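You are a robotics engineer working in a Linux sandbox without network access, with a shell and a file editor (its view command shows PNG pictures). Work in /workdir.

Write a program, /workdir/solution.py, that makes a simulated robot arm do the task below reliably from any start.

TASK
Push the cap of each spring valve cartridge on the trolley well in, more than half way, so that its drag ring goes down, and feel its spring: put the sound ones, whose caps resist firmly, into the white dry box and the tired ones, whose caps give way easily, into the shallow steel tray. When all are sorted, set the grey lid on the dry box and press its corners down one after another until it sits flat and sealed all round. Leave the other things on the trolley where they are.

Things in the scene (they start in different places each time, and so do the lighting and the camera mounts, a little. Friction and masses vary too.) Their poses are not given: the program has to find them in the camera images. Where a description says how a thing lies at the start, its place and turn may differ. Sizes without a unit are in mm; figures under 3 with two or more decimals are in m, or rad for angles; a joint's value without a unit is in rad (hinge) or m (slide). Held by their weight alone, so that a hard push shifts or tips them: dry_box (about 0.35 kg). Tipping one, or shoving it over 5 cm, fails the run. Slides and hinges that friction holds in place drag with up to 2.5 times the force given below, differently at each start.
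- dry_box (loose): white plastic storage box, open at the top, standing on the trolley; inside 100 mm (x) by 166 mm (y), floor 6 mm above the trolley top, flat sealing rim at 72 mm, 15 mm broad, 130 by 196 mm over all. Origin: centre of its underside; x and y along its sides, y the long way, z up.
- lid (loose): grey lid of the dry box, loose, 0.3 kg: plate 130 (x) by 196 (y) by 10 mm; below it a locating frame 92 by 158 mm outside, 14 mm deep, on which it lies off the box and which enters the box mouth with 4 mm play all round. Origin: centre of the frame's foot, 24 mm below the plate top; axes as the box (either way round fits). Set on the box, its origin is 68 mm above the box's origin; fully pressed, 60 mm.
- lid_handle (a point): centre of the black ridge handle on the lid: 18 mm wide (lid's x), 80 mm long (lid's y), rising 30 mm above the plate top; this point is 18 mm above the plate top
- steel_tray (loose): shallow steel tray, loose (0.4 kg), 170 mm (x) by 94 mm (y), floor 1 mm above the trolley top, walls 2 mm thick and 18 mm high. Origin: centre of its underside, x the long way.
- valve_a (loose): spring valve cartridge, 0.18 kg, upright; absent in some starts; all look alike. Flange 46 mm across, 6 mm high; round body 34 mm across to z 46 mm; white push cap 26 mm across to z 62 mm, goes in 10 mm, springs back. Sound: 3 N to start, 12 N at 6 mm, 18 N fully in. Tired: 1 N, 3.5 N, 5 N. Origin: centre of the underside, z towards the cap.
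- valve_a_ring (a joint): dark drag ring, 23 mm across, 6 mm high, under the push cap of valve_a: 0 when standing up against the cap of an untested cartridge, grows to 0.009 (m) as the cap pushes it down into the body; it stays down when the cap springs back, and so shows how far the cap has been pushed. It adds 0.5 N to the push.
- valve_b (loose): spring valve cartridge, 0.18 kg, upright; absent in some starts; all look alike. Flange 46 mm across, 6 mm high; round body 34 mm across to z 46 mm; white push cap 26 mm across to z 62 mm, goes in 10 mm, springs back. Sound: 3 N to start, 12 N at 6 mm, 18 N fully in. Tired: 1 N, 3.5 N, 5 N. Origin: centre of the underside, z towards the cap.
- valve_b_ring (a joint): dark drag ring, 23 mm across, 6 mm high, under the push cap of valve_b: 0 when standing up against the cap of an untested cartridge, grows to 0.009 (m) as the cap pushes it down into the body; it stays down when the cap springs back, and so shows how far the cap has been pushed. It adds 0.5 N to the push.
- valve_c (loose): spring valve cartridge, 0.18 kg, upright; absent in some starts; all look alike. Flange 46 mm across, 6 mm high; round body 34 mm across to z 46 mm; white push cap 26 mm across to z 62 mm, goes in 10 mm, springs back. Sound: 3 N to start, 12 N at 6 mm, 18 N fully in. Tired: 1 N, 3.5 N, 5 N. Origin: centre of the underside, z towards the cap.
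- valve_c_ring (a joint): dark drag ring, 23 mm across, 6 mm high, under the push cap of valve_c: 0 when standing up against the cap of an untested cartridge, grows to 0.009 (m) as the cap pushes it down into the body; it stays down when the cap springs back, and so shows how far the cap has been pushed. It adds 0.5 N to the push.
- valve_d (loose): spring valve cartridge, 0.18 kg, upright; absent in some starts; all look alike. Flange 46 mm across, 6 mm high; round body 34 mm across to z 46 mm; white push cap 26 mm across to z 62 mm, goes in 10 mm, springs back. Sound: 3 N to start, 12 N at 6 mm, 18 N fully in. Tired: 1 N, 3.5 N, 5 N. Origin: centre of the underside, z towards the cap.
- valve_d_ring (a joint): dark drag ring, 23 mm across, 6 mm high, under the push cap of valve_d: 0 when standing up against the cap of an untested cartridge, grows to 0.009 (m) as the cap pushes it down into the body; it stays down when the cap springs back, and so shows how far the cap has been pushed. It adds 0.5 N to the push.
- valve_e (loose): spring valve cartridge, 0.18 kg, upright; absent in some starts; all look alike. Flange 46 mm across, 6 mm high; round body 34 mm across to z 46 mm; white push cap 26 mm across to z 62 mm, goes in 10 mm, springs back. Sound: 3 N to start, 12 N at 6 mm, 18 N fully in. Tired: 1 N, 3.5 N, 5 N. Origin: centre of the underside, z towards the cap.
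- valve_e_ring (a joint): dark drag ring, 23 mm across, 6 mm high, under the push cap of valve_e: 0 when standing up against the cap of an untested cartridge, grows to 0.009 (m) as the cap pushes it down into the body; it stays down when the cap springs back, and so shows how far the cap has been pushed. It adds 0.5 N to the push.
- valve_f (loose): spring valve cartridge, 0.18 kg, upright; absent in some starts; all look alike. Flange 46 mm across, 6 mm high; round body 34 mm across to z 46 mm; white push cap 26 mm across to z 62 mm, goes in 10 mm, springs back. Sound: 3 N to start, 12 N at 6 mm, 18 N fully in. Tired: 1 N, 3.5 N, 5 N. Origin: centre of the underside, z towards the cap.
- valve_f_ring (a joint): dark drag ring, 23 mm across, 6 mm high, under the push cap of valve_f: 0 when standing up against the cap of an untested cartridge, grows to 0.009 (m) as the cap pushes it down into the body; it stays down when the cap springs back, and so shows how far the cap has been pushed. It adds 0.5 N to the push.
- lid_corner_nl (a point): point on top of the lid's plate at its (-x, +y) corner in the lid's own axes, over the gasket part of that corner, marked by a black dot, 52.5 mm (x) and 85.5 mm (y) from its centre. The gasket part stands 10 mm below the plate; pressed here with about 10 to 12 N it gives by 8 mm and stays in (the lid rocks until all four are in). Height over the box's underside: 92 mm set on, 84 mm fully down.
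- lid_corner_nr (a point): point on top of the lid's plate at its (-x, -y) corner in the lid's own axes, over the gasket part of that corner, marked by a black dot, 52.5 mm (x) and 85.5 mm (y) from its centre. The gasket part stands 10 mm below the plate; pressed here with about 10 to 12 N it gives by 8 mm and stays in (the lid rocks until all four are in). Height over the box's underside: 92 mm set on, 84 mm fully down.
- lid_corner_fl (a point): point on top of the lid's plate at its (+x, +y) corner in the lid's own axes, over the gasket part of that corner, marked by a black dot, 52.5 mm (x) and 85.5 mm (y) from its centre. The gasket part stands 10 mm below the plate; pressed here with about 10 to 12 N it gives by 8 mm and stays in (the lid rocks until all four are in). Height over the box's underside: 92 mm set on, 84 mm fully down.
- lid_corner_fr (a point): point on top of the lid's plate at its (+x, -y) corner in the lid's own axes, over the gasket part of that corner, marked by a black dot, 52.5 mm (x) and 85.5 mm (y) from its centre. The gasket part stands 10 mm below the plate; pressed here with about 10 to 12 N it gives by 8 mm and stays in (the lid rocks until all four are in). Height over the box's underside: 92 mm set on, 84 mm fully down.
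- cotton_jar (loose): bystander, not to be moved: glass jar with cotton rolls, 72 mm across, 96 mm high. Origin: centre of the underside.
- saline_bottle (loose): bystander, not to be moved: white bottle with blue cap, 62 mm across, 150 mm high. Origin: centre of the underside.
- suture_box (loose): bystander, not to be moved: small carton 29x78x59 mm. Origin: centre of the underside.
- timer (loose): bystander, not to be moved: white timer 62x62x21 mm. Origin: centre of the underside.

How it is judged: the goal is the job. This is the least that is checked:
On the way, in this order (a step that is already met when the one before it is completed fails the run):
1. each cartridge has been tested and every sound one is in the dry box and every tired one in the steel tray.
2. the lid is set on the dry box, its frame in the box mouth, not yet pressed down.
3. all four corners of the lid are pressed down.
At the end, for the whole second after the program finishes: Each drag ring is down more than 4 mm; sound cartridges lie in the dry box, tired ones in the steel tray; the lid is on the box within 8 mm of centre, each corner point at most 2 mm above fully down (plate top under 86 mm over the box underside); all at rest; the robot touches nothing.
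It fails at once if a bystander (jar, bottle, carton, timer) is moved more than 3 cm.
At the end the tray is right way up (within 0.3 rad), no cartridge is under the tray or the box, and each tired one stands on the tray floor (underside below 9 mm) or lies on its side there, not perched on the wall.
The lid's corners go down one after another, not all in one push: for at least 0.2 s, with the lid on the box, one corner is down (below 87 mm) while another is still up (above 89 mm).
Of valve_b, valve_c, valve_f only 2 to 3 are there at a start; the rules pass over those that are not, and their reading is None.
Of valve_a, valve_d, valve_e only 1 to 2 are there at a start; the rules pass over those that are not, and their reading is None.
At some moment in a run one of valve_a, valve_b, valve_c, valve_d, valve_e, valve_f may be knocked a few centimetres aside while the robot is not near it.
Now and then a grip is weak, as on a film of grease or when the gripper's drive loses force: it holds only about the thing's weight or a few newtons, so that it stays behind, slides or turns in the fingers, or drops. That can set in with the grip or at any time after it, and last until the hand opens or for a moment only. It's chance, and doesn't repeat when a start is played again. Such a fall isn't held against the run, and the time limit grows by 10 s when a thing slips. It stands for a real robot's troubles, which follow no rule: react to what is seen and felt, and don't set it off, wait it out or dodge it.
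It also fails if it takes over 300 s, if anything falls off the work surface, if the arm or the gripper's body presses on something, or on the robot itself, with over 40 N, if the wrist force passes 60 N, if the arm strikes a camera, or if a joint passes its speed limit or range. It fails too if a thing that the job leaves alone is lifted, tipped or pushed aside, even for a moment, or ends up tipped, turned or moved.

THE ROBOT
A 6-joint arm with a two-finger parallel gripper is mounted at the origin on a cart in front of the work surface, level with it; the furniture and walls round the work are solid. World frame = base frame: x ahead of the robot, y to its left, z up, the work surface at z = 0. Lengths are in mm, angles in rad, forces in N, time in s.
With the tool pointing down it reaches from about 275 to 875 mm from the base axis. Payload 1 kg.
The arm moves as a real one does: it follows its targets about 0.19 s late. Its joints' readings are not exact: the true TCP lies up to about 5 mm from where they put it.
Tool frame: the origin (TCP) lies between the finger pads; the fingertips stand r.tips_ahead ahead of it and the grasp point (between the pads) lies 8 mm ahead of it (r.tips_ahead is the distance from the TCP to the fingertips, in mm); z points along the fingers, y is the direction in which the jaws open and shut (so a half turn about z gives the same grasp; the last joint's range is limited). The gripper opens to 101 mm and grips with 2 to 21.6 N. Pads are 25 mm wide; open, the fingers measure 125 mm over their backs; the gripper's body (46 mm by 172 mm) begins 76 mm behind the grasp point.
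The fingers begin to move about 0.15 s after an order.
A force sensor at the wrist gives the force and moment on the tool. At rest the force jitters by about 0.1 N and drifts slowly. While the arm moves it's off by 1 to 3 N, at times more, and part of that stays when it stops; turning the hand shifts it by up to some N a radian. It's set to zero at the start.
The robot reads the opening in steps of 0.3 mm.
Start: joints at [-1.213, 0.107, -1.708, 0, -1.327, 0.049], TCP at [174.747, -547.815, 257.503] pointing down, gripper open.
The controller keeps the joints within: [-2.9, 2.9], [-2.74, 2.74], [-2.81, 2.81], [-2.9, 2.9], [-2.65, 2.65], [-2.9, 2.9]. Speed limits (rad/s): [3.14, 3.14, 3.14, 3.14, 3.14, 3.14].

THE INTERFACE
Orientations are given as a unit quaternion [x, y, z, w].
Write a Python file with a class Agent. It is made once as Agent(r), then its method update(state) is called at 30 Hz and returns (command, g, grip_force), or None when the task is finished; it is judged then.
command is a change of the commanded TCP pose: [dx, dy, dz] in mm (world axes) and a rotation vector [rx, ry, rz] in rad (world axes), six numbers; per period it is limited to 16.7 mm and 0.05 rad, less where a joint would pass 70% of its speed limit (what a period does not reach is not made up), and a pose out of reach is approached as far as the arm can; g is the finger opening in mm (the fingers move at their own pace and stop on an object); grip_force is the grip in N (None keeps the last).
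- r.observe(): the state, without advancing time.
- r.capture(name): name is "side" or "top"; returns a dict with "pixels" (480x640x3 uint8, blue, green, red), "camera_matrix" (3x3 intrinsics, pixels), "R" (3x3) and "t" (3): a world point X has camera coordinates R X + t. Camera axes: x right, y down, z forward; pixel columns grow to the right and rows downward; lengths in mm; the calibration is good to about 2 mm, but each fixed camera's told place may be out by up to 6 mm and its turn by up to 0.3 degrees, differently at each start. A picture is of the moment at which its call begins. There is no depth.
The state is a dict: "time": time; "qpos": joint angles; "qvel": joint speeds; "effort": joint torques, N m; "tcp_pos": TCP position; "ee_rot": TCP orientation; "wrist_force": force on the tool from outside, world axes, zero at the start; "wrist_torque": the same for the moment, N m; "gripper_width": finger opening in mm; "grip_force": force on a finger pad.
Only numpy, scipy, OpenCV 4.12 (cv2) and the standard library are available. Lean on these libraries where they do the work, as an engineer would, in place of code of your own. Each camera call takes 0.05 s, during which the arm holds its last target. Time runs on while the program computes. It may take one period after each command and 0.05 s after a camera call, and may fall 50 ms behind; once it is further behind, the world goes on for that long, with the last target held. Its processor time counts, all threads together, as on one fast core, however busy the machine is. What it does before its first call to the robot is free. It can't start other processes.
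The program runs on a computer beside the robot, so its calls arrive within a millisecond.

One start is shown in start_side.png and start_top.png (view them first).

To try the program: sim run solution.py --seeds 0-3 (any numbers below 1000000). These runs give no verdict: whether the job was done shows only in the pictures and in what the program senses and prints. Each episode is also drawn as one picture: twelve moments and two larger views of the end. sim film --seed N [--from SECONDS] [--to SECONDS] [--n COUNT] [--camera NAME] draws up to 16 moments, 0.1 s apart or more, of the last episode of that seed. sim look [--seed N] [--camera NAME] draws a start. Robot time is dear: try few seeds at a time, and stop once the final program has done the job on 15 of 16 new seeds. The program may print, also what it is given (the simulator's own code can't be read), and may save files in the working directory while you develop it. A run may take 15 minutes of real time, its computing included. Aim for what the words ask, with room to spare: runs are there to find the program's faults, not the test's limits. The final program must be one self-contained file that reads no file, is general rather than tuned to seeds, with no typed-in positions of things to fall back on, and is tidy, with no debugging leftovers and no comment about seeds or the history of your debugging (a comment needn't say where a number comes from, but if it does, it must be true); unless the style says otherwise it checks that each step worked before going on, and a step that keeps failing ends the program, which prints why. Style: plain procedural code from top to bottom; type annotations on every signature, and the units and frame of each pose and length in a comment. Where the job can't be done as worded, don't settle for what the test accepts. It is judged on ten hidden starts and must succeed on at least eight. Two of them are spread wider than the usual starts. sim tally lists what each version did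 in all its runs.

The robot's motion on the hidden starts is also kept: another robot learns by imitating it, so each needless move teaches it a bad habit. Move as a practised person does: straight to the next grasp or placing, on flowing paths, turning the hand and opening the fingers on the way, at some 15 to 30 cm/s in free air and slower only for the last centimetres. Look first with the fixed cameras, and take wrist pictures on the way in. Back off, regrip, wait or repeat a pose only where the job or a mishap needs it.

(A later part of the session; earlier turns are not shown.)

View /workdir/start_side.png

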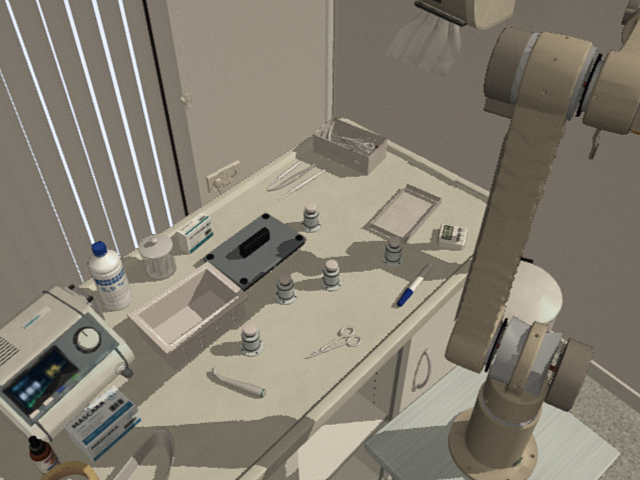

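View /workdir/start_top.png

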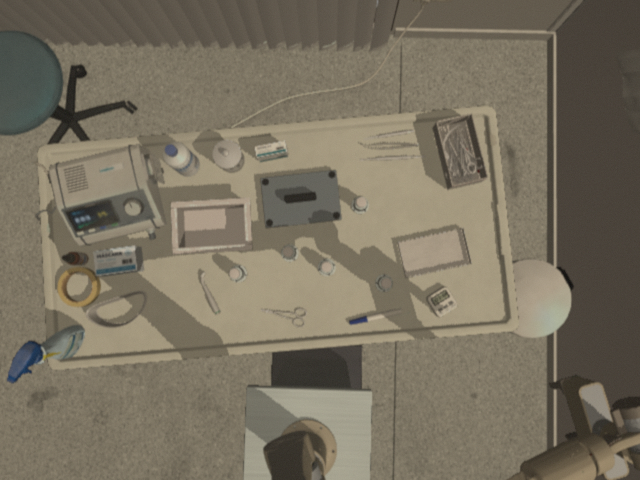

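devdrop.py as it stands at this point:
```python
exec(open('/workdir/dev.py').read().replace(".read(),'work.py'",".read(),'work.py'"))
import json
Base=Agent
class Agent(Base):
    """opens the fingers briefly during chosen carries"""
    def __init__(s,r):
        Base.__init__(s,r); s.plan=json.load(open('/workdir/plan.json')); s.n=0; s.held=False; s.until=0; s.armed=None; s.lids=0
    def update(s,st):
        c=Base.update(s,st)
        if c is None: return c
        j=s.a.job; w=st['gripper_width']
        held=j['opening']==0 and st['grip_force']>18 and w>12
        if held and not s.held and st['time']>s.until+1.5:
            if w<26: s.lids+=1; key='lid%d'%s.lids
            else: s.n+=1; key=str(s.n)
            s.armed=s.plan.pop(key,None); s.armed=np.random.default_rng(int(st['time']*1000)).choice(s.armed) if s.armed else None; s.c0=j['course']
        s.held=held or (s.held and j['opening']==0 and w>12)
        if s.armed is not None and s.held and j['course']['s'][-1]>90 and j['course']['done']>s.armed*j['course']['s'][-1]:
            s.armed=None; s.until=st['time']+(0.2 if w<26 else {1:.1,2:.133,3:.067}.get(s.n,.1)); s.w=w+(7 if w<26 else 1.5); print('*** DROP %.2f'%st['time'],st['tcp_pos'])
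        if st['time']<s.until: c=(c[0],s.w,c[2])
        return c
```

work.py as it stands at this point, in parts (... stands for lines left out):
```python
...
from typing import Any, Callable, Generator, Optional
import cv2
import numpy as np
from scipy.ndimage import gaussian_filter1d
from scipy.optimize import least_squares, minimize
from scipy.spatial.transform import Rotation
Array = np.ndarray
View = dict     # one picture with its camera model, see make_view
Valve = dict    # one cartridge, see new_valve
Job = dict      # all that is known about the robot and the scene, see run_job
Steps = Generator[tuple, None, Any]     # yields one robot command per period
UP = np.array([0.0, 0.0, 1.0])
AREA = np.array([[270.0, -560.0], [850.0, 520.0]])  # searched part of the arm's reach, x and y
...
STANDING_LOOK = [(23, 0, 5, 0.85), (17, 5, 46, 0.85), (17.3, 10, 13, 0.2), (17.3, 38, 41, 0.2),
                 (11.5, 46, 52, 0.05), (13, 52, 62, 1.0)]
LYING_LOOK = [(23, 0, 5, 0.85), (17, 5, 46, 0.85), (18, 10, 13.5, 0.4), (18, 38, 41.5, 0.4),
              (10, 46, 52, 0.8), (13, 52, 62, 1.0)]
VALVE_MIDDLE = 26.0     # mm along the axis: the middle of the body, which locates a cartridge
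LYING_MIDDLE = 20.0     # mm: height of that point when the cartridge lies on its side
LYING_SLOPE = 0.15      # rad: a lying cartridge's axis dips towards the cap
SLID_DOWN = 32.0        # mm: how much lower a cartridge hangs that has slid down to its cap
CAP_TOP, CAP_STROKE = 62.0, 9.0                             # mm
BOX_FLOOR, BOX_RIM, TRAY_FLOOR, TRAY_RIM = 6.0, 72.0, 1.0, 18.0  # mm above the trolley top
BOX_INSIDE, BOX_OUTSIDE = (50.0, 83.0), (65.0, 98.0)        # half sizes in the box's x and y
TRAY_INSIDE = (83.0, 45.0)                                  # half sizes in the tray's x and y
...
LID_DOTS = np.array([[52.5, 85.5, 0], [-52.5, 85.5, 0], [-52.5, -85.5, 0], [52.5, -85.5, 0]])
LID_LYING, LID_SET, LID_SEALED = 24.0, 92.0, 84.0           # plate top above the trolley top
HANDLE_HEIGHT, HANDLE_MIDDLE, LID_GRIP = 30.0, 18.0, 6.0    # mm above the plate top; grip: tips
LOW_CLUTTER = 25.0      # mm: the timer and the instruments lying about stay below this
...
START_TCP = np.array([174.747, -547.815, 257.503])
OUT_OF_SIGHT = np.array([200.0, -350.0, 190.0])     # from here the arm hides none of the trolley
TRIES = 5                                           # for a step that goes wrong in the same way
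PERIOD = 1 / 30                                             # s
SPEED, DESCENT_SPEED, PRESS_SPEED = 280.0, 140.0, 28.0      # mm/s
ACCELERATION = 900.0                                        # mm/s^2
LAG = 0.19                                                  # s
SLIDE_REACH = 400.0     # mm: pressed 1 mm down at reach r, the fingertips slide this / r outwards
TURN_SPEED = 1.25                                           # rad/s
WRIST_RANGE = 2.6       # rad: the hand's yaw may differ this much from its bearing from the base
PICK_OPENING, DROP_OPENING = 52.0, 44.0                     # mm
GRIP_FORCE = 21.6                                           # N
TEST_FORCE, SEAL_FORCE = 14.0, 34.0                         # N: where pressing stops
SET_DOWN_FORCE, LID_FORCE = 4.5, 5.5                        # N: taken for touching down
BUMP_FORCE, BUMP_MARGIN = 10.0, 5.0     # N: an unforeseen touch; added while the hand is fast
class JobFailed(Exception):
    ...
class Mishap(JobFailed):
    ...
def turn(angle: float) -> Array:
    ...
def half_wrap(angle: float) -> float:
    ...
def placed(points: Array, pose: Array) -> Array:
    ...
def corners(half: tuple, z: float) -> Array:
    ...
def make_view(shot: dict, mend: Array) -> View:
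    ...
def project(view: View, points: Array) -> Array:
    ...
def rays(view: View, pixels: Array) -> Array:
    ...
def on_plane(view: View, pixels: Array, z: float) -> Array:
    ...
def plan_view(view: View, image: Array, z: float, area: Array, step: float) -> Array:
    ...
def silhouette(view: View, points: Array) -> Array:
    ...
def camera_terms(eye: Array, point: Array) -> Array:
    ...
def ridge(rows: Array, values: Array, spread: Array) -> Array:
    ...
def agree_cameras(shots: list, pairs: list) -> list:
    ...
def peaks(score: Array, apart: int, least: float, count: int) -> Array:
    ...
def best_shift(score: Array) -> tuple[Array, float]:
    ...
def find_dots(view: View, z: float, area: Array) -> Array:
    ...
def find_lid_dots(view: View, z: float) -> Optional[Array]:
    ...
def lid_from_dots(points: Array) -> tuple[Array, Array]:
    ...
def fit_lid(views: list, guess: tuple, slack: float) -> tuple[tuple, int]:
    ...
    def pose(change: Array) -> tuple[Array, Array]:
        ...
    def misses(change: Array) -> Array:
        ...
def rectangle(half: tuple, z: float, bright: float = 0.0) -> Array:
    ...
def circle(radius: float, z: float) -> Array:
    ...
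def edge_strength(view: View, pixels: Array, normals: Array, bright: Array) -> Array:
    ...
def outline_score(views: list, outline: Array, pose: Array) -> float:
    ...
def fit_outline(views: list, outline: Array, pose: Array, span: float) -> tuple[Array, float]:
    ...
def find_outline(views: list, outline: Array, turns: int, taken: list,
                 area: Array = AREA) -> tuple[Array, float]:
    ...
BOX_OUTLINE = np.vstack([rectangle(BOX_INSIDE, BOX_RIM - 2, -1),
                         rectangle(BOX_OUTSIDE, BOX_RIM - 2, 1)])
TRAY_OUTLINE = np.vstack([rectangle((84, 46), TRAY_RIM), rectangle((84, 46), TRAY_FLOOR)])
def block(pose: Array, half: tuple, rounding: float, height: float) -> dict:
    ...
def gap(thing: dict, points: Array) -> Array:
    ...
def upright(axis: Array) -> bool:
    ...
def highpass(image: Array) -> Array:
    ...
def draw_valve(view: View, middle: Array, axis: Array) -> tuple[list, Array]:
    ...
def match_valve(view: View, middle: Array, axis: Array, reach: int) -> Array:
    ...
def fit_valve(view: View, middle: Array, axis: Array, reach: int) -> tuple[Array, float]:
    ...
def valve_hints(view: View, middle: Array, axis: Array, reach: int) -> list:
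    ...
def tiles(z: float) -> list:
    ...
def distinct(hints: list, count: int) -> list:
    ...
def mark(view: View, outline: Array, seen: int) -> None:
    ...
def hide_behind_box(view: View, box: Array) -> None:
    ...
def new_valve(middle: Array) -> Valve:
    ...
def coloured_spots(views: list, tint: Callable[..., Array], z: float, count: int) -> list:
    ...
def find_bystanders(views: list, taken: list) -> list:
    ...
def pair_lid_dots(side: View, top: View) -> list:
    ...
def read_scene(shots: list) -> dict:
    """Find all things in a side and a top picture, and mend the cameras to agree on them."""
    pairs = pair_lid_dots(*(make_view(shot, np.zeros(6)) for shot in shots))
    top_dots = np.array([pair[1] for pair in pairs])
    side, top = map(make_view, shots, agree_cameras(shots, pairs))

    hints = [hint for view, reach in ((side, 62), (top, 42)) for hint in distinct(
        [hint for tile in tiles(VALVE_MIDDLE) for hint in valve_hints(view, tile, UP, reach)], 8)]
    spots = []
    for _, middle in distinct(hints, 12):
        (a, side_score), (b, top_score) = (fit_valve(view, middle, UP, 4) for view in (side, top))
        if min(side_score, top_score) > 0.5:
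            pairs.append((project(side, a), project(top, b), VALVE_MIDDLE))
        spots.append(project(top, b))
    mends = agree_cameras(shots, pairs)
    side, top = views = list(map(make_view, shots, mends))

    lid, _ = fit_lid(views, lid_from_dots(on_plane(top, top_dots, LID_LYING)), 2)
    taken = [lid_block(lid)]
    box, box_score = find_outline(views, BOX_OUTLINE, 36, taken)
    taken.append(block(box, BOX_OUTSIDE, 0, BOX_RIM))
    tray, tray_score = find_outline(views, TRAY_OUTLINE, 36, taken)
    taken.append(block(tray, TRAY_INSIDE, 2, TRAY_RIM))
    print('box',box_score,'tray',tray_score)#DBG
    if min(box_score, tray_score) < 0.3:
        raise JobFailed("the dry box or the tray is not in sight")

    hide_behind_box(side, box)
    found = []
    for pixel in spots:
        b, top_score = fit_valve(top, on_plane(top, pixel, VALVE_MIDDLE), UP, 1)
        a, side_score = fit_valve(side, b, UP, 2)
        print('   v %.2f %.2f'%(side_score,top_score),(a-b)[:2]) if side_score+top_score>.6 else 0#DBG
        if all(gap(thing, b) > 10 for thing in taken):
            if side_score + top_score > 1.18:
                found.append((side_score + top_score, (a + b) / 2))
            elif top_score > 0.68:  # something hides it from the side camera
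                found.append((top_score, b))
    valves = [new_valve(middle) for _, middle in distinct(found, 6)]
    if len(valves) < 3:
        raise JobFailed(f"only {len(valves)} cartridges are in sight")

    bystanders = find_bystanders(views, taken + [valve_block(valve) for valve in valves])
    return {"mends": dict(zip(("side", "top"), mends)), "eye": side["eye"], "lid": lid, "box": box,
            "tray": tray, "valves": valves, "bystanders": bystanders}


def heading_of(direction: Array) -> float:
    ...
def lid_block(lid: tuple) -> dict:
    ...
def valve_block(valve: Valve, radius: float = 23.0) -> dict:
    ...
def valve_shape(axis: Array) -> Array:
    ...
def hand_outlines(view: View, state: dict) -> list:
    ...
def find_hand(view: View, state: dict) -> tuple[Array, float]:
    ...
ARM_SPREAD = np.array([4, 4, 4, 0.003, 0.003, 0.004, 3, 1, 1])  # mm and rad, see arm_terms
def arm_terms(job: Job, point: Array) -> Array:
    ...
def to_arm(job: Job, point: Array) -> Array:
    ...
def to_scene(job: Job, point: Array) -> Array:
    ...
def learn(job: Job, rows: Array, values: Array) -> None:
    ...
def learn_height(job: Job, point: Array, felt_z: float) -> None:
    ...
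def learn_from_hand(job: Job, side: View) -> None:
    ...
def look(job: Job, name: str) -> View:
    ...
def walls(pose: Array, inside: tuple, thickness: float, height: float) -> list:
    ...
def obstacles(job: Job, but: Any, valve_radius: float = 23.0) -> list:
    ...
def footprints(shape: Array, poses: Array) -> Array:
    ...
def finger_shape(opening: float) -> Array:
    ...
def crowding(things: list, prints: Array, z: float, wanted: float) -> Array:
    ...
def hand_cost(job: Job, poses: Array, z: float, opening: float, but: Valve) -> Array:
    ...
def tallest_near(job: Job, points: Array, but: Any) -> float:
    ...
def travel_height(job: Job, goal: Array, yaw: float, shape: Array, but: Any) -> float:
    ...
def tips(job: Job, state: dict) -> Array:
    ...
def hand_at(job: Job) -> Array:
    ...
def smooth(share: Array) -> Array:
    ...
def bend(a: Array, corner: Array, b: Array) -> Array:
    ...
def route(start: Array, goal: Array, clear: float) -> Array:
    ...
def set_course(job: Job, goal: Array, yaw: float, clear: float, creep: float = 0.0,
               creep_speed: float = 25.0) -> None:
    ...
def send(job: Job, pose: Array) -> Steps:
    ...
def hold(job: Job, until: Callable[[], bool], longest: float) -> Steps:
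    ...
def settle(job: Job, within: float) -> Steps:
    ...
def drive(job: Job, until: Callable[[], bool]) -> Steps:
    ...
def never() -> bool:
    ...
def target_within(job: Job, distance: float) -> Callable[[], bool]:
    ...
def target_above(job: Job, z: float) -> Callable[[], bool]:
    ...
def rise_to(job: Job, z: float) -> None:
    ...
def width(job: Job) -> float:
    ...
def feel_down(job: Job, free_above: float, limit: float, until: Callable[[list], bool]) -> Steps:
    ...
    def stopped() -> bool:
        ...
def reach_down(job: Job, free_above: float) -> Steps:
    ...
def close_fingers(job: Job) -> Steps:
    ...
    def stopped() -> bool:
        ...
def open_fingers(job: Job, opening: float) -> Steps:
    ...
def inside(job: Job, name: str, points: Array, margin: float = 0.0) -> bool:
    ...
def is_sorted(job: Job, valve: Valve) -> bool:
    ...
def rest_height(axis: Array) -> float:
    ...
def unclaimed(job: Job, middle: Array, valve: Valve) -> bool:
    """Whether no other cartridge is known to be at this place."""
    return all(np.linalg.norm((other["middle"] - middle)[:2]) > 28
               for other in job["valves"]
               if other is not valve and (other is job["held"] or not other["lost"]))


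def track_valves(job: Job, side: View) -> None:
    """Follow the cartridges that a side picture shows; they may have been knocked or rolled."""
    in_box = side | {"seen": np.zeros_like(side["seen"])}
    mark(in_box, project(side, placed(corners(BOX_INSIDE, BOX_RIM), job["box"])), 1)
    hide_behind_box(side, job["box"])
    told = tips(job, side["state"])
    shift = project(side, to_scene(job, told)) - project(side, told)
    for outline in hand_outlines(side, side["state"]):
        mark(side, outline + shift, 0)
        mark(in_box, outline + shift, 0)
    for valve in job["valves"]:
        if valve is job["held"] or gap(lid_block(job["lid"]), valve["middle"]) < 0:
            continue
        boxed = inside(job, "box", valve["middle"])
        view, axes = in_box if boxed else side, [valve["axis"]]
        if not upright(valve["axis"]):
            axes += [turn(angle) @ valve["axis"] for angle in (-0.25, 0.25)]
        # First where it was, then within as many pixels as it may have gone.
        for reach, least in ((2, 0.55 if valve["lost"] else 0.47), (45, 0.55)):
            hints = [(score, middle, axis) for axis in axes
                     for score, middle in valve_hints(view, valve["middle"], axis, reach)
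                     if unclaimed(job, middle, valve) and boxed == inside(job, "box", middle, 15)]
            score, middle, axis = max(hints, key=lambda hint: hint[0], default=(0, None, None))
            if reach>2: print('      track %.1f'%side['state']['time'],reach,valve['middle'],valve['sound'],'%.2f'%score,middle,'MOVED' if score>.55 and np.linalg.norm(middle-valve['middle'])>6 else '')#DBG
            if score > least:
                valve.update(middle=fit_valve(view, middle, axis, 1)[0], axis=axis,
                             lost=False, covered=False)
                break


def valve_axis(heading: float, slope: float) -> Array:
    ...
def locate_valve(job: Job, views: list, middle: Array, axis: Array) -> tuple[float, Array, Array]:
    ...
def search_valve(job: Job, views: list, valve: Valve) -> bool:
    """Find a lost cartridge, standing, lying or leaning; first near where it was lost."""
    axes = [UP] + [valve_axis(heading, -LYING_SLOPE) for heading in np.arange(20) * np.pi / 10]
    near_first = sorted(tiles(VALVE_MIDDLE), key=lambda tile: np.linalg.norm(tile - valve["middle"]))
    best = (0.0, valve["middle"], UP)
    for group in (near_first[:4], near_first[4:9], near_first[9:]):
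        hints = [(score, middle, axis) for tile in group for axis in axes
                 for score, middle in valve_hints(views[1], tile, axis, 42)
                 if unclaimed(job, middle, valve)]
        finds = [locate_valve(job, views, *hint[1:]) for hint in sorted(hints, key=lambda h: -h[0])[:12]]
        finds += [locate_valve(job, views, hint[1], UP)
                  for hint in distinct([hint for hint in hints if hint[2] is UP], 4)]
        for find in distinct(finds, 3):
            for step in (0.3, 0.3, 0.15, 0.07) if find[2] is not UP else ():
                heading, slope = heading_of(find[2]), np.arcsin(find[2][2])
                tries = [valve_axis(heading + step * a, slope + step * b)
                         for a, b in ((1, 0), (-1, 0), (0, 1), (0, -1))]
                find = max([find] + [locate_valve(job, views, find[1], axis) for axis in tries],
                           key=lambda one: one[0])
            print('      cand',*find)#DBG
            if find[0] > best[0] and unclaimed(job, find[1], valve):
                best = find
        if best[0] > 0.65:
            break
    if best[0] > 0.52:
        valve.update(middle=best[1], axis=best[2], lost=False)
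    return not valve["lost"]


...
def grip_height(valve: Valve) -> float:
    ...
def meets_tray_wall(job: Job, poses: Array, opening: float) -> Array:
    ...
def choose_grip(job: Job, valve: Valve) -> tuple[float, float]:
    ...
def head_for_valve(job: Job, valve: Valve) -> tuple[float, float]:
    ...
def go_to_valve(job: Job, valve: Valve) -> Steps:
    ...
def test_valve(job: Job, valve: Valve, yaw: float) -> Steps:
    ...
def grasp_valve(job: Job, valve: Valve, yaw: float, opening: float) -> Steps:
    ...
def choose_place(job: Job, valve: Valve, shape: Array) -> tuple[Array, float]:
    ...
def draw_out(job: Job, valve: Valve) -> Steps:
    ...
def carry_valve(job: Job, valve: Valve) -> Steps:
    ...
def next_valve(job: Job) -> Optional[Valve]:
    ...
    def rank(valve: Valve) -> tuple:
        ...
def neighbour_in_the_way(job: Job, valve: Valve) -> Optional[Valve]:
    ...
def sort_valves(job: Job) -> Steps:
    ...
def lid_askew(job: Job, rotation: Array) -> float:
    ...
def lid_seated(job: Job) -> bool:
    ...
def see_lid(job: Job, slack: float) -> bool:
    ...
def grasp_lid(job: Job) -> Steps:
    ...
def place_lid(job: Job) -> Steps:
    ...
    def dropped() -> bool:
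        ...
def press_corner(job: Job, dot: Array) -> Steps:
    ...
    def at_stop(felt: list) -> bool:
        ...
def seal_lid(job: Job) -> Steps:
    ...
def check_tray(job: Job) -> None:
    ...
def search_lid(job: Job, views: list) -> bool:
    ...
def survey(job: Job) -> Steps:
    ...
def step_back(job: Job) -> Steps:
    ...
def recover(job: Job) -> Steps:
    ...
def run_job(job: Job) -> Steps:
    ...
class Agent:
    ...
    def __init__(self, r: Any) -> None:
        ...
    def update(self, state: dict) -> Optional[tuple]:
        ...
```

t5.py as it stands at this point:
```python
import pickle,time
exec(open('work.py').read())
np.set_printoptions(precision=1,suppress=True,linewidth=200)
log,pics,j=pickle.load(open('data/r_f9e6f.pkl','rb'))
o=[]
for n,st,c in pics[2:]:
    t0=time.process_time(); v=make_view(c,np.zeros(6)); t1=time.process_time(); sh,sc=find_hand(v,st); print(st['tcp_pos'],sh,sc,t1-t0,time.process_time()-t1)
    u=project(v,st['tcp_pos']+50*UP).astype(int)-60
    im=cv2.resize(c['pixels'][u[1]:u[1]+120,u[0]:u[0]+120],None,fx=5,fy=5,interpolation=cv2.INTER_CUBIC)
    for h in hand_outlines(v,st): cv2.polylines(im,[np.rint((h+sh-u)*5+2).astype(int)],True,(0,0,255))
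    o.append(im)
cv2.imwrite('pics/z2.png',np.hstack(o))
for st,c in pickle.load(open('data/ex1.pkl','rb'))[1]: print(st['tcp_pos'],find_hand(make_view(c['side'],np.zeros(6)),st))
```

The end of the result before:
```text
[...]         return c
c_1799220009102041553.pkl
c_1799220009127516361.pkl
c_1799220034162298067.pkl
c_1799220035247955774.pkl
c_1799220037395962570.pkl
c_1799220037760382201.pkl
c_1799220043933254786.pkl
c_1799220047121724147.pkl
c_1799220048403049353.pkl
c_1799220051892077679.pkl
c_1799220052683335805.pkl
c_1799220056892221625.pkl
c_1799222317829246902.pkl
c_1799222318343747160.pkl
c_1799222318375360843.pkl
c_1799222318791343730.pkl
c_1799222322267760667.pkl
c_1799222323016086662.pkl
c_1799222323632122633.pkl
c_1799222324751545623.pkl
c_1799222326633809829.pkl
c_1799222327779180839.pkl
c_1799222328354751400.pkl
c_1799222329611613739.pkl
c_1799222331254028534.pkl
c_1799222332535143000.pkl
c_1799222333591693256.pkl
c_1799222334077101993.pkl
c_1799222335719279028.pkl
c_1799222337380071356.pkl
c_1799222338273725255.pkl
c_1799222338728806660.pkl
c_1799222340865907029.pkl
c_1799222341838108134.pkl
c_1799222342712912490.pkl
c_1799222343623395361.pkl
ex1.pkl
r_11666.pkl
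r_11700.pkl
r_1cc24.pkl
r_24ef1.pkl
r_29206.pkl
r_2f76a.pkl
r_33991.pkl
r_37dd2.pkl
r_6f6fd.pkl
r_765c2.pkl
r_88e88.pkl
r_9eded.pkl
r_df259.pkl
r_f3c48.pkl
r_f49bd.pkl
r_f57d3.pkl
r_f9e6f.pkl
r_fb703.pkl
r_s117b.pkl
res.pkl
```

```bash
cd /workdir && cat > e.py <<'EOF'
exec(open('ed.py').read())
span('''    best = (0.0, valve["middle"], UP)''','''        for find in distinct(finds, 3):''','''    top = views[1]
    changed = cv2.GaussianBlur(abs(highpass(top["grey"]) - highpass(job["first_top"])), (0, 0), 3)

    def is_new(middle: Array) -> bool:  # none lay on its side at the first look
        return cv2.getRectSubPix(changed, (1, 1), tuple(project(top, middle))).item() > 0.04

    best = (0.0, valve["middle"], UP)
    for group in (near_first[:4], near_first[4:9], near_first[9:]):
        hints = [(score, middle, axis) for tile in group for axis in axes
                 for score, middle in valve_hints(top, tile, axis, 42)
                 if unclaimed(job, middle, valve) and (axis is UP or is_new(middle))]
        hints.sort(key=lambda hint: -hint[0])
        finds = []
        for _, place, _ in distinct(hints, 7):
            there = [hint for hint in hints if np.linalg.norm(hint[1] - place) < 20]
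            finds += [locate_valve(job, views, middle, axis)
                      for rank, (_, middle, axis) in enumerate(there) if rank < 3 or axis is UP]
''')
rep('''"eye": side["eye"], "lid": lid, "box": box,
            "tray": tray,''','''"eye": side["eye"], "first_top": top["grey"],
            "lid": lid, "box": box, "tray": tray,''')
rep('''if unclaimed(job, middle, valve) and boxed == inside(job, "box", middle, 15)]''','''if unclaimed(job, middle, valve) and boxed == inside(job, "box", middle, 15)]''')
rep('''    """Whether no other cartridge is known to be at this place."""
    return all(np.linalg.norm((other["middle"] - middle)[:2]) > 28
               for other in job["valves"]
               if other is not valve and (other is job["held"] or not other["lost"]))
''','''    """Whether a place is in the searched area and no other cartridge is known to be there."""
    others = [other for other in job["valves"]
              if other is not valve and (other is job["held"] or not other["lost"])]
    return (all(AREA[0] < middle[:2]) and all(middle[:2] < AREA[1])
            and all(np.linalg.norm((other["middle"] - middle)[:2]) > 28 for other in others))
''')
save()
EOF
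python3 e.py; cat > t7.py <<'EOF'
import pickle,glob,time
exec(open('work.py').read())
np.set_printoptions(precision=2,suppress=True,linewidth=200)
ims=[]
for f in sorted(glob.glob('data/r_*.pkl')):
    log,pics,j=pickle.load(open(f,'rb'))
    if 'mends' not in j: continue
    n=0
    for i,(nm,st,c) in enumerate(pics[:-1]):
        if nm=='side' and pics[i+1][0]=='top' and i>0 and st['tcp_pos'][0]<260 and n<2:
            n+=1
            V=[make_view(pics[i+k][2],j['mends'][m]) for k,m in enumerate(('side','top'))]
            hide_behind_box(V[0],j['box'])
            job=dict(j); job['held']=None; job['first_top']=make_view(pics[1][2],j['mends']['top'])['grey']
            import io,contextlib
            job['valves']=[]; out=[]; t0=time.process_time()
            im=cv2.resize(pics[i+1][2]['pixels'][120:340,150:500],None,fx=1.4,fy=1.4)
            for k in range(7):
                v=new_valve(np.array([480,-80,26.])); v['lost']=True
                b=io.StringIO()
                with contextlib.redirect_stdout(b): ok=search_valve(job,V,v)
                sc=max([float(l.split()[1]) for l in b.getvalue().splitlines()]+[0])
                out.append('%.2f%s%s'%(sc,'' if ok else '-','' if upright(v['axis']) else 'L%d'%v['middle'][2]))
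                if not ok: break
                job['valves'].append(v)
                cv2.circle(im,tuple(((project(V[1],v['middle'])-[150,120])*1.4).astype(int)),18,(0,0,255) if sc<.6 else (0,255,0))
            print(f[7:12],i,out,'%.1f'%((time.process_time()-t0)/len(out))); cv2.putText(im,'%s %d'%(f[7:12],i),(5,20),0,.6,(255,0,0),2); ims.append(im)
while len(ims)%4: ims.append(0*ims[0])
cv2.imwrite('pics/z2.png',np.vstack([np.hstack(ims[i:i+4]) for i in range(0,len(ims),4)]))
EOF
python3 t7.py
```

View /workdir/pics/z2.png

```text
11666 4 ['0.74', '0.71', '0.67', '0.66L20', '0.40-'] 0.5
11666 7 ['0.74', '0.72', '0.68', '0.66L20', '0.40-'] 0.6
11700 11 ['0.68', '0.75', '0.41-'] 0.7
1cc24 11 ['0.78', '0.73', '0.80', '0.38-'] 0.5
1cc24 16 ['0.80', '0.59', '0.43-'] 0.8
2f76a 8 ['0.74L20', '0.73', '0.72', '0.46-'] 0.7
37dd2 15 ['0.80', '0.79', '0.77', '0.55L26', '0.45-'] 0.7
6f6fd 12 ['0.77', '0.70', '0.84L26', '0.77', '0.74', '0.57L48', '0.40-'] 0.7
765c2 4 ['0.77', '0.76', '0.70', '0.71', '0.42-'] 0.3
765c2 10 ['0.74', '0.70', '0.74', '0.71', '0.44-'] 0.4
88e88 4 ['0.82L20', '0.80', '0.79', '0.78', '0.39-'] 0.3
88e88 23 ['0.77', '0.81', '0.72', '0.47-'] 0.6
f3c48 4 ['0.82', '0.80L20', '0.80', '0.43-'] 0.4
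f3c48 21 ['0.86L26', '0.76', '0.57L34', '0.48-'] 0.8
f49bd 12 ['0.86', '0.85', '0.76', '0.74', '0.83', '0.57L55', '0.35-'] 0.5
f49bd 21 ['0.85', '0.86', '0.83', '0.79', '0.40-'] 0.6
fb703 8 ['0.82', '0.87L26', '0.80', '0.80', '0.79', '0.55L20', '0.40-'] 0.4
s117b 4 ['0.74', '0.71', '0.67', '0.66L20', '0.40-'] 0.5
s117b 7 ['0.74', '0.72', '0.68', '0.66L20', '0.40-'] 0.6
```

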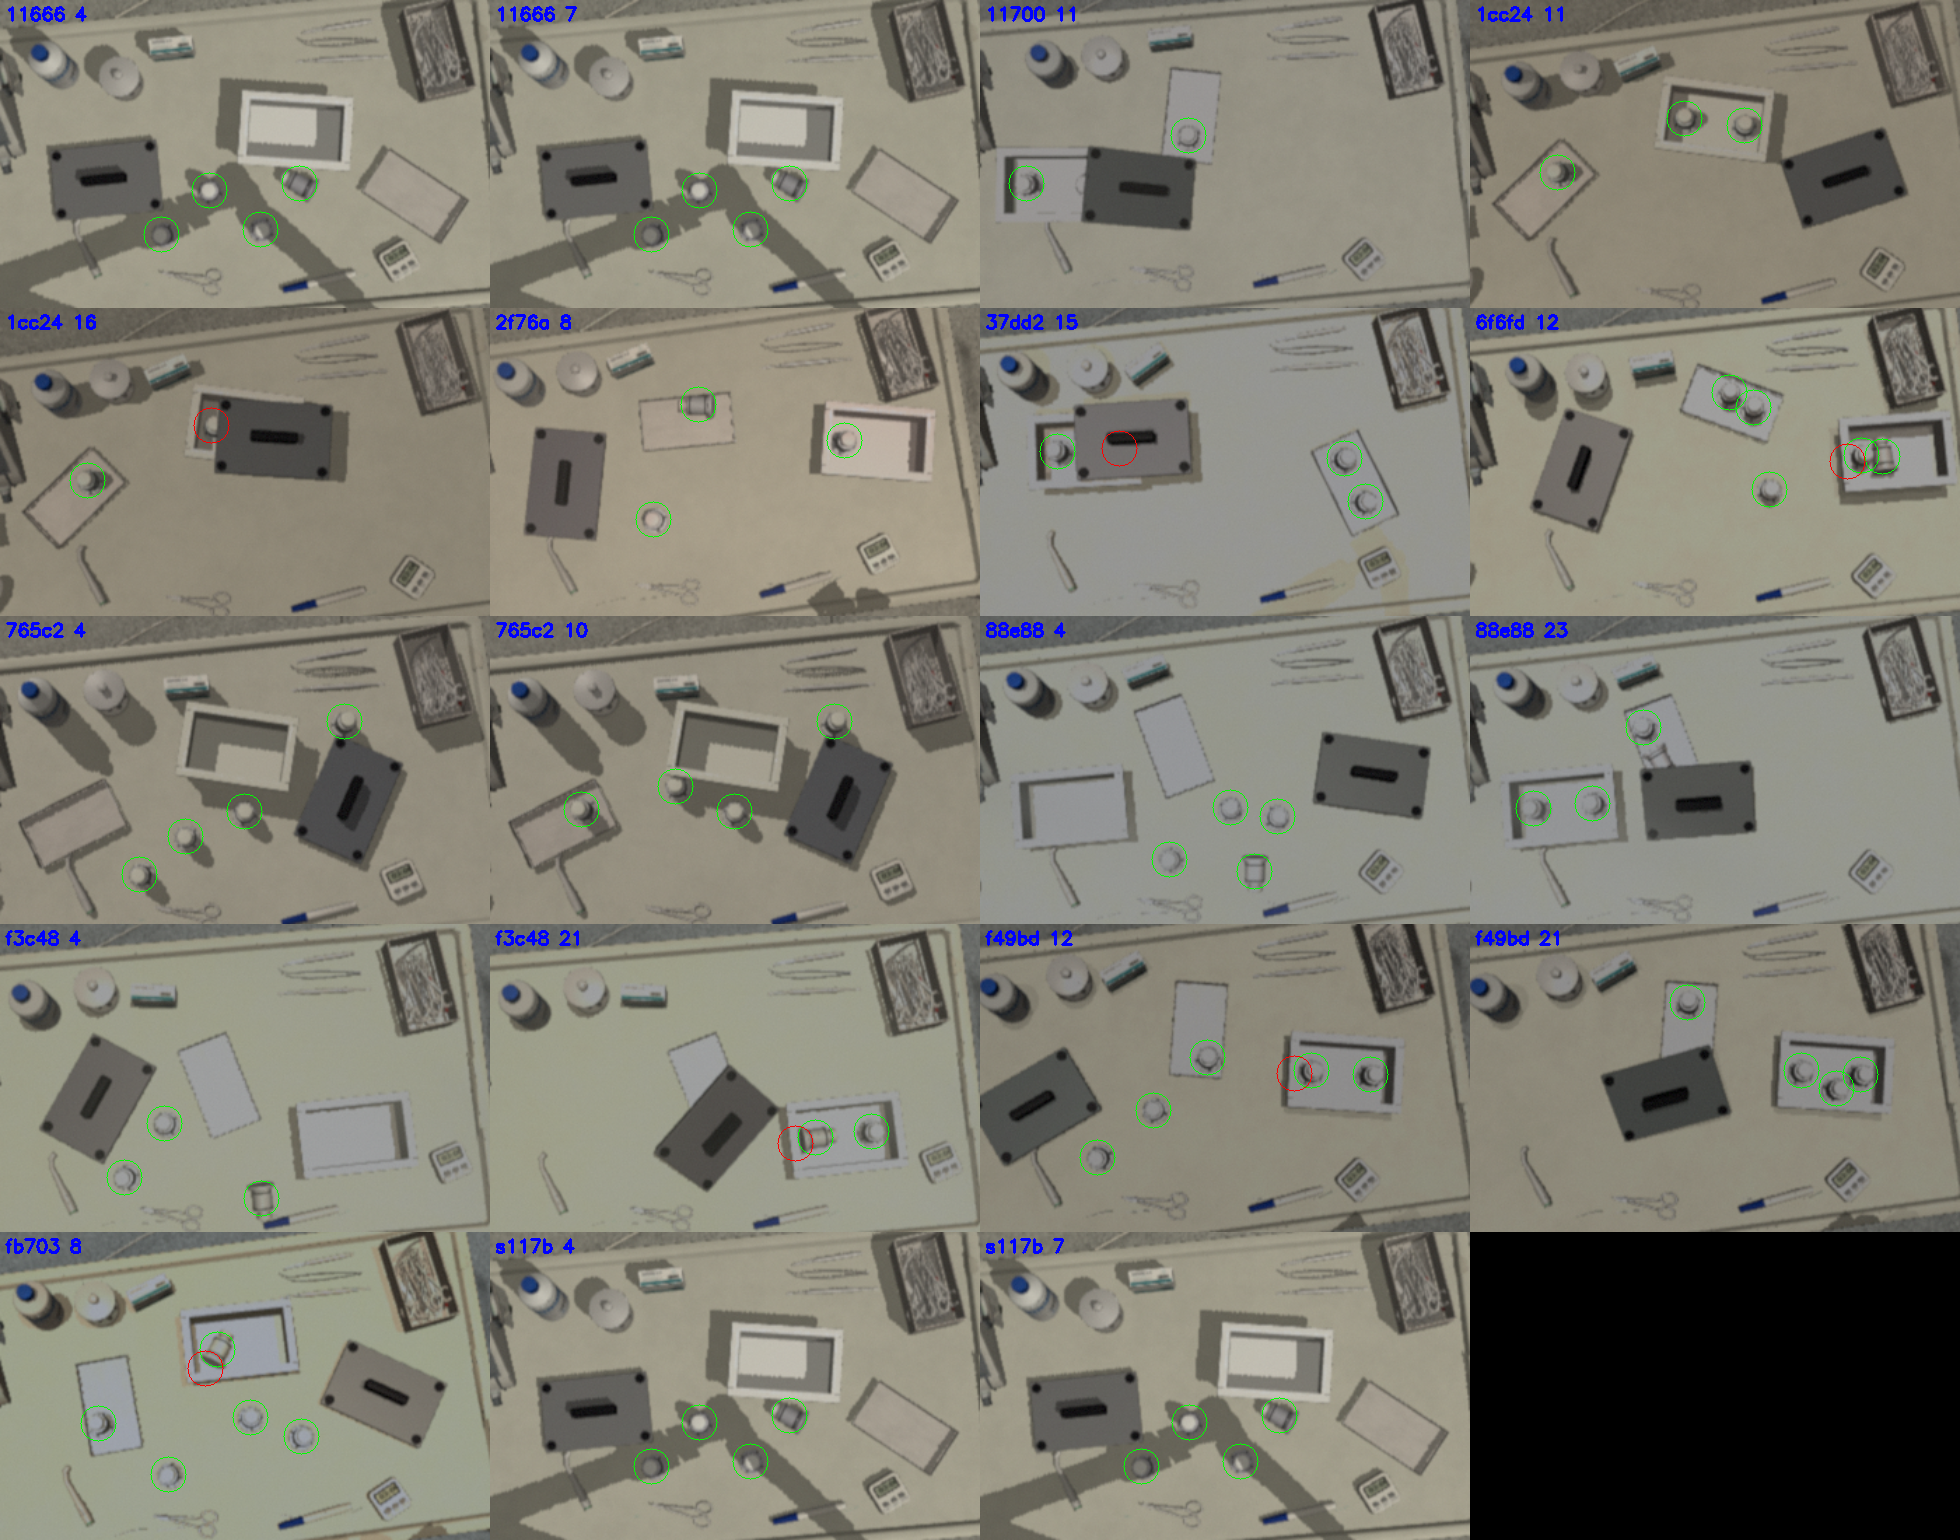

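```bash
cd /workdir && sed -i 's/if best\[0\] > 0.52:/if best[0] > 0.58:/' work.py && sim run devdrop.py --seeds 117-119 2>&1 | grep -v '^ *v ' > out.txt; grep -v -e felt -e ' hand \[' -e learn -e recheck -e moved out.txt
```

```text
seed 117: ran (56.93 s, 1.46 s of it while the program computed)
  peaks (forces smoothed over 0.04 s; joint_speed as a share of its limit): {'wrist_N': 17.82, 'joint_speed': 0.54}
  printed:
    box 0.6960281228806936 tray 0.6617014246903996
       TEST False 5.1 3.4 9.0
          closed 5.80 33.528000000000006 21.60097360610962
          place [42. -0.] 0.00 -0.18 cost -1.7
    *** DROP 6.37 [ 494.31 -151.82  111.74]
       WEAK 6.60 3.848699066111294e-05
       SLIP 6.70 [ 497.42 -194.56  133.32] 28.194 0.0
       SLIP 6.77 [ 499.5  -211.64  134.21] 19.558 0.0
    At 6.8 s a cartridge slipped in the fingers.
          track 7.1 45 [ 499.5  -211.64   26.  ] False 0.40 [450.29 -81.09  26.  ] 
          search lid 8 (array([507.43, 228.13,  24.15]), array([ 0., -0.,  1.]))
          track 8.9 45 [ 499.5  -211.64   26.  ] False 0.39 [450.29 -81.09  26.  ] 
          cand 0.6549857427278318 [ 506.99 -123.68   20.  ] [ 0.45  0.89 -0.08]
          cand 0.4862901121377945 [ 502.92 -118.72   32.21] [-0.7   0.51  0.5 ]
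          cand 0.41970041394233704 [ 491.53 -154.8    20.  ] [ 0.49  0.67 -0.56]
          closed 13.01 58.166 20.48380697870016
          place [14. -0.] -0.26 0.10 cost 0.3
          early 2.5
       TEST True 10.9 7.2 7.3
          closed 19.81 33.528000000000006 21.601197123527527
          place [  0. -53.] -0.02 0.00 cost -2.1
          early 1.2
          track 22.2 45 [ 500.56 -322.6    21.  ] False 0.56 [ 483.28 -264.53   21.  ] MOVED
          track 23.6 45 [600.77 -58.34  32.  ] True 0.45 [590.89 -50.79  32.  ] 
          closed 25.74 0.508 0.0
    At 25.7 s the fingers missed a cartridge.
          track 26.4 45 [ 485.   -266.34   21.  ] False 0.65 [ 484.06 -309.76   21.  ] MOVED
       TEST True 11.5 8.6 7.1
          closed 30.27 33.528000000000006 21.601541340351105
          place [-0. 53.] 0.07 0.00 cost -1.9
          early 1.0
          track 34.6 45 [601.76 -60.02  32.  ] True 0.30 [ 576.43 -122.52   32.  ] 
       TEST True 10.3 6.8 6.7
          closed 37.17 33.528000000000006 21.601134538650513
          place [0. 0.] 0.44 0.00 cost 3.2
          early 1.1
          track 40.0 45 [ 597.23 -164.01   32.  ] True 0.47 [ 612.6  -149.98   32.  ] 
          track 40.0 45 [601.76 -60.02  32.  ] True 0.49 [593.24 -50.73  32.  ] 
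          closed 43.01 18.034 21.565440595149994
       HELD 6 [ 2.  -0.  -8.9] [ 0.3 -0.4] 0.003
       LID 6 [-0.1 -0.6] 0.003 [91.  90.8 91.2 91.3]
       CORNER 1.2 17.2
       CORNER 0.9 14.3
       CORNER 1.5 16.1
       CORNER 0.2 14.1
       LID 6 [-0.4 -0.4] 0.003 [82.6 82.2 82.3 82.7]
          track 55.6 45 [ 484.65 -310.25   21.  ] False 0.64 [ 485.12 -288.4    21.  ] MOVED
    Done: the cartridges are sorted and the lid is sealed.
    LOG 11666
seed 118: ran (45.33 s, 1.46 s of it while the program computed)
  peaks (forces smoothed over 0.04 s; joint_speed as a share of its limit): {'wrist_N': 20.78, 'joint_speed': 0.34}
  printed:
    box 0.5751365470919958 tray 0.6981938373127758
       TEST False 4.6 3.4 9.0
          closed 5.72 33.528000000000006 21.598959267139435
          place [-42.   0.] 0.00 -0.23 cost -1.5
    *** DROP 6.25 [ 433.73 -102.76   91.14]
       WEAK 6.48 0.0
       SLIP 6.58 [ 466.13 -174.49   91.17] 28.194 0.0
       SLIP 6.65 [ 473.65 -190.92   90.94] 19.558 0.0
    At 6.7 s a cartridge slipped in the fingers.
          track 7.1 45 [ 473.65 -190.92   26.  ] False 0.00 None 
          search lid 8 (array([524.67, 253.22,  24.07]), array([ 0., -0.,  1.]))
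          track 9.0 45 [ 473.65 -190.92   26.  ] False 0.34 [ 449.71 -217.19   26.  ] 
          cand 0.8538014590740204 [ 405.63 -155.72   20.  ] [-0.99  0.07 -0.15]
          cand 0.4189460128545761 [ 447.06 -154.13   20.  ] [-0.99  0.   -0.15]
          cand 0.43291284143924713 [ 307.01 -330.6    72.66] [ 0.94  0.31 -0.15]
          closed 12.94 33.782 21.44551545381546
          place [28. -0.] 0.26 -1.57 cost -0.4
          early 2.1
       TEST True 10.9 7.8 6.9
          closed 19.21 33.528000000000006 21.59615010023117
          place [-0. 53.] 0.07 0.00 cost -2.2
          early 0.8
       TEST True 11.6 8.3 7.1
          closed 25.44 33.528000000000006 21.601717472076416
          place [  0. -53.] 0.00 0.00 cost -2.0
       WEAK 25.61 8.322361260652542
          early 4.0
          closed 30.91 18.034 21.574327647686005
       HELD 5 [ 1.7  0.3 -7.9] [1.1 0.1] -0.001
       LID 5 [-0.8 -0.5] 0.007 [91.7 91.9 91.7 91.5]
       CORNER 2.4 17.8
       CORNER 1.3 16.7
       CORNER 1.1 20.0
       CORNER 0.8 14.0
       LID 7 [-0.8  0.1] 0.005 [84.1 84.1 84.  84. ]
    Done: the cartridges are sorted and the lid is sealed.
    LOG 11d74
seed 119: ran (45.31 s, 1.24 s of it while the program computed)
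  peaks (forces smoothed over 0.04 s; joint_speed as a share of its limit): {'wrist_N': 18.44, 'joint_speed': 0.52}
  printed:
    box 0.6095150184993816 tray 0.7150545037047169
       TEST True 10.7 7.2 7.0
          closed 5.79 33.528000000000006 21.598850190639496
          place [ 0. 53.] -0.07 0.00 cost -1.2
    *** DROP 6.69 [ 581.51 -218.62  157.88]
       WEAK 6.92 0.0
       SLIP 7.03 [ 561.81 -127.41  142.23] 28.194 0.0
       SLIP 7.09 [ 557.38 -109.1   141.92] 19.558 0.0
    At 7.1 s a cartridge slipped in the fingers.
          search lid 8 (array([597.48, -54.35,  24.  ]), array([-0., -0.,  1.]))
          cand 0.7672358453273773 [ 494.14 -156.93   20.  ] [-1.    0.   -0.07]
          cand 0.2653343405447892 [ 466.84 -184.53   26.  ] [0. 0. 1.]
          cand 0.18739018300566257 [ 483.61 -182.25   61.86] [0. 0. 1.]
          closed 13.12 57.15 20.5735127587468
          place [ 0.   17.67] 1.11 1.05 cost 4.0
          early 1.7
       TEST True 10.7 7.2 6.9
          closed 20.26 33.528000000000006 21.60028338432312
          place [ -0. -53.] 0.00 0.00 cost -2.0
          early 1.2
       TEST False 4.9 3.7 9.0
          closed 27.02 33.528000000000006 21.59994274377823
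          place [42.  0.] 0.00 -0.95 cost -1.4
          early 1.4
          closed 31.89 18.034 21.545942723751068
       HELD 7 [ 1.7 -1.2 -8.6] [0.1 0.1] 0.002
       LID 6 [-0.6 -0.6] -0.000 [91.9 91.2 91.  91.6]
       CORNER 2.1 17.0
       CORNER 1.2 14.3
       CORNER 1.0 16.4
       CORNER 0.4 15.8
       LID 5 [-0.1 -0.3] 0.003 [83.6 83.6 84.5 84.5]
          track 44.0 45 [ 487.34 -223.56   27.  ] False 0.73 [ 500.13 -244.6    27.  ] MOVED
    Done: the cartridges are sorted and the lid is sealed.
    LOG 2cc97
seed 117 drawn, picture: /workdir/pics/film_68_117.png
seed 118 drawn, picture: /workdir/pics/film_68_118.png
seed 119 drawn, picture: /workdir/pics/film_68_119.png
3 run
```

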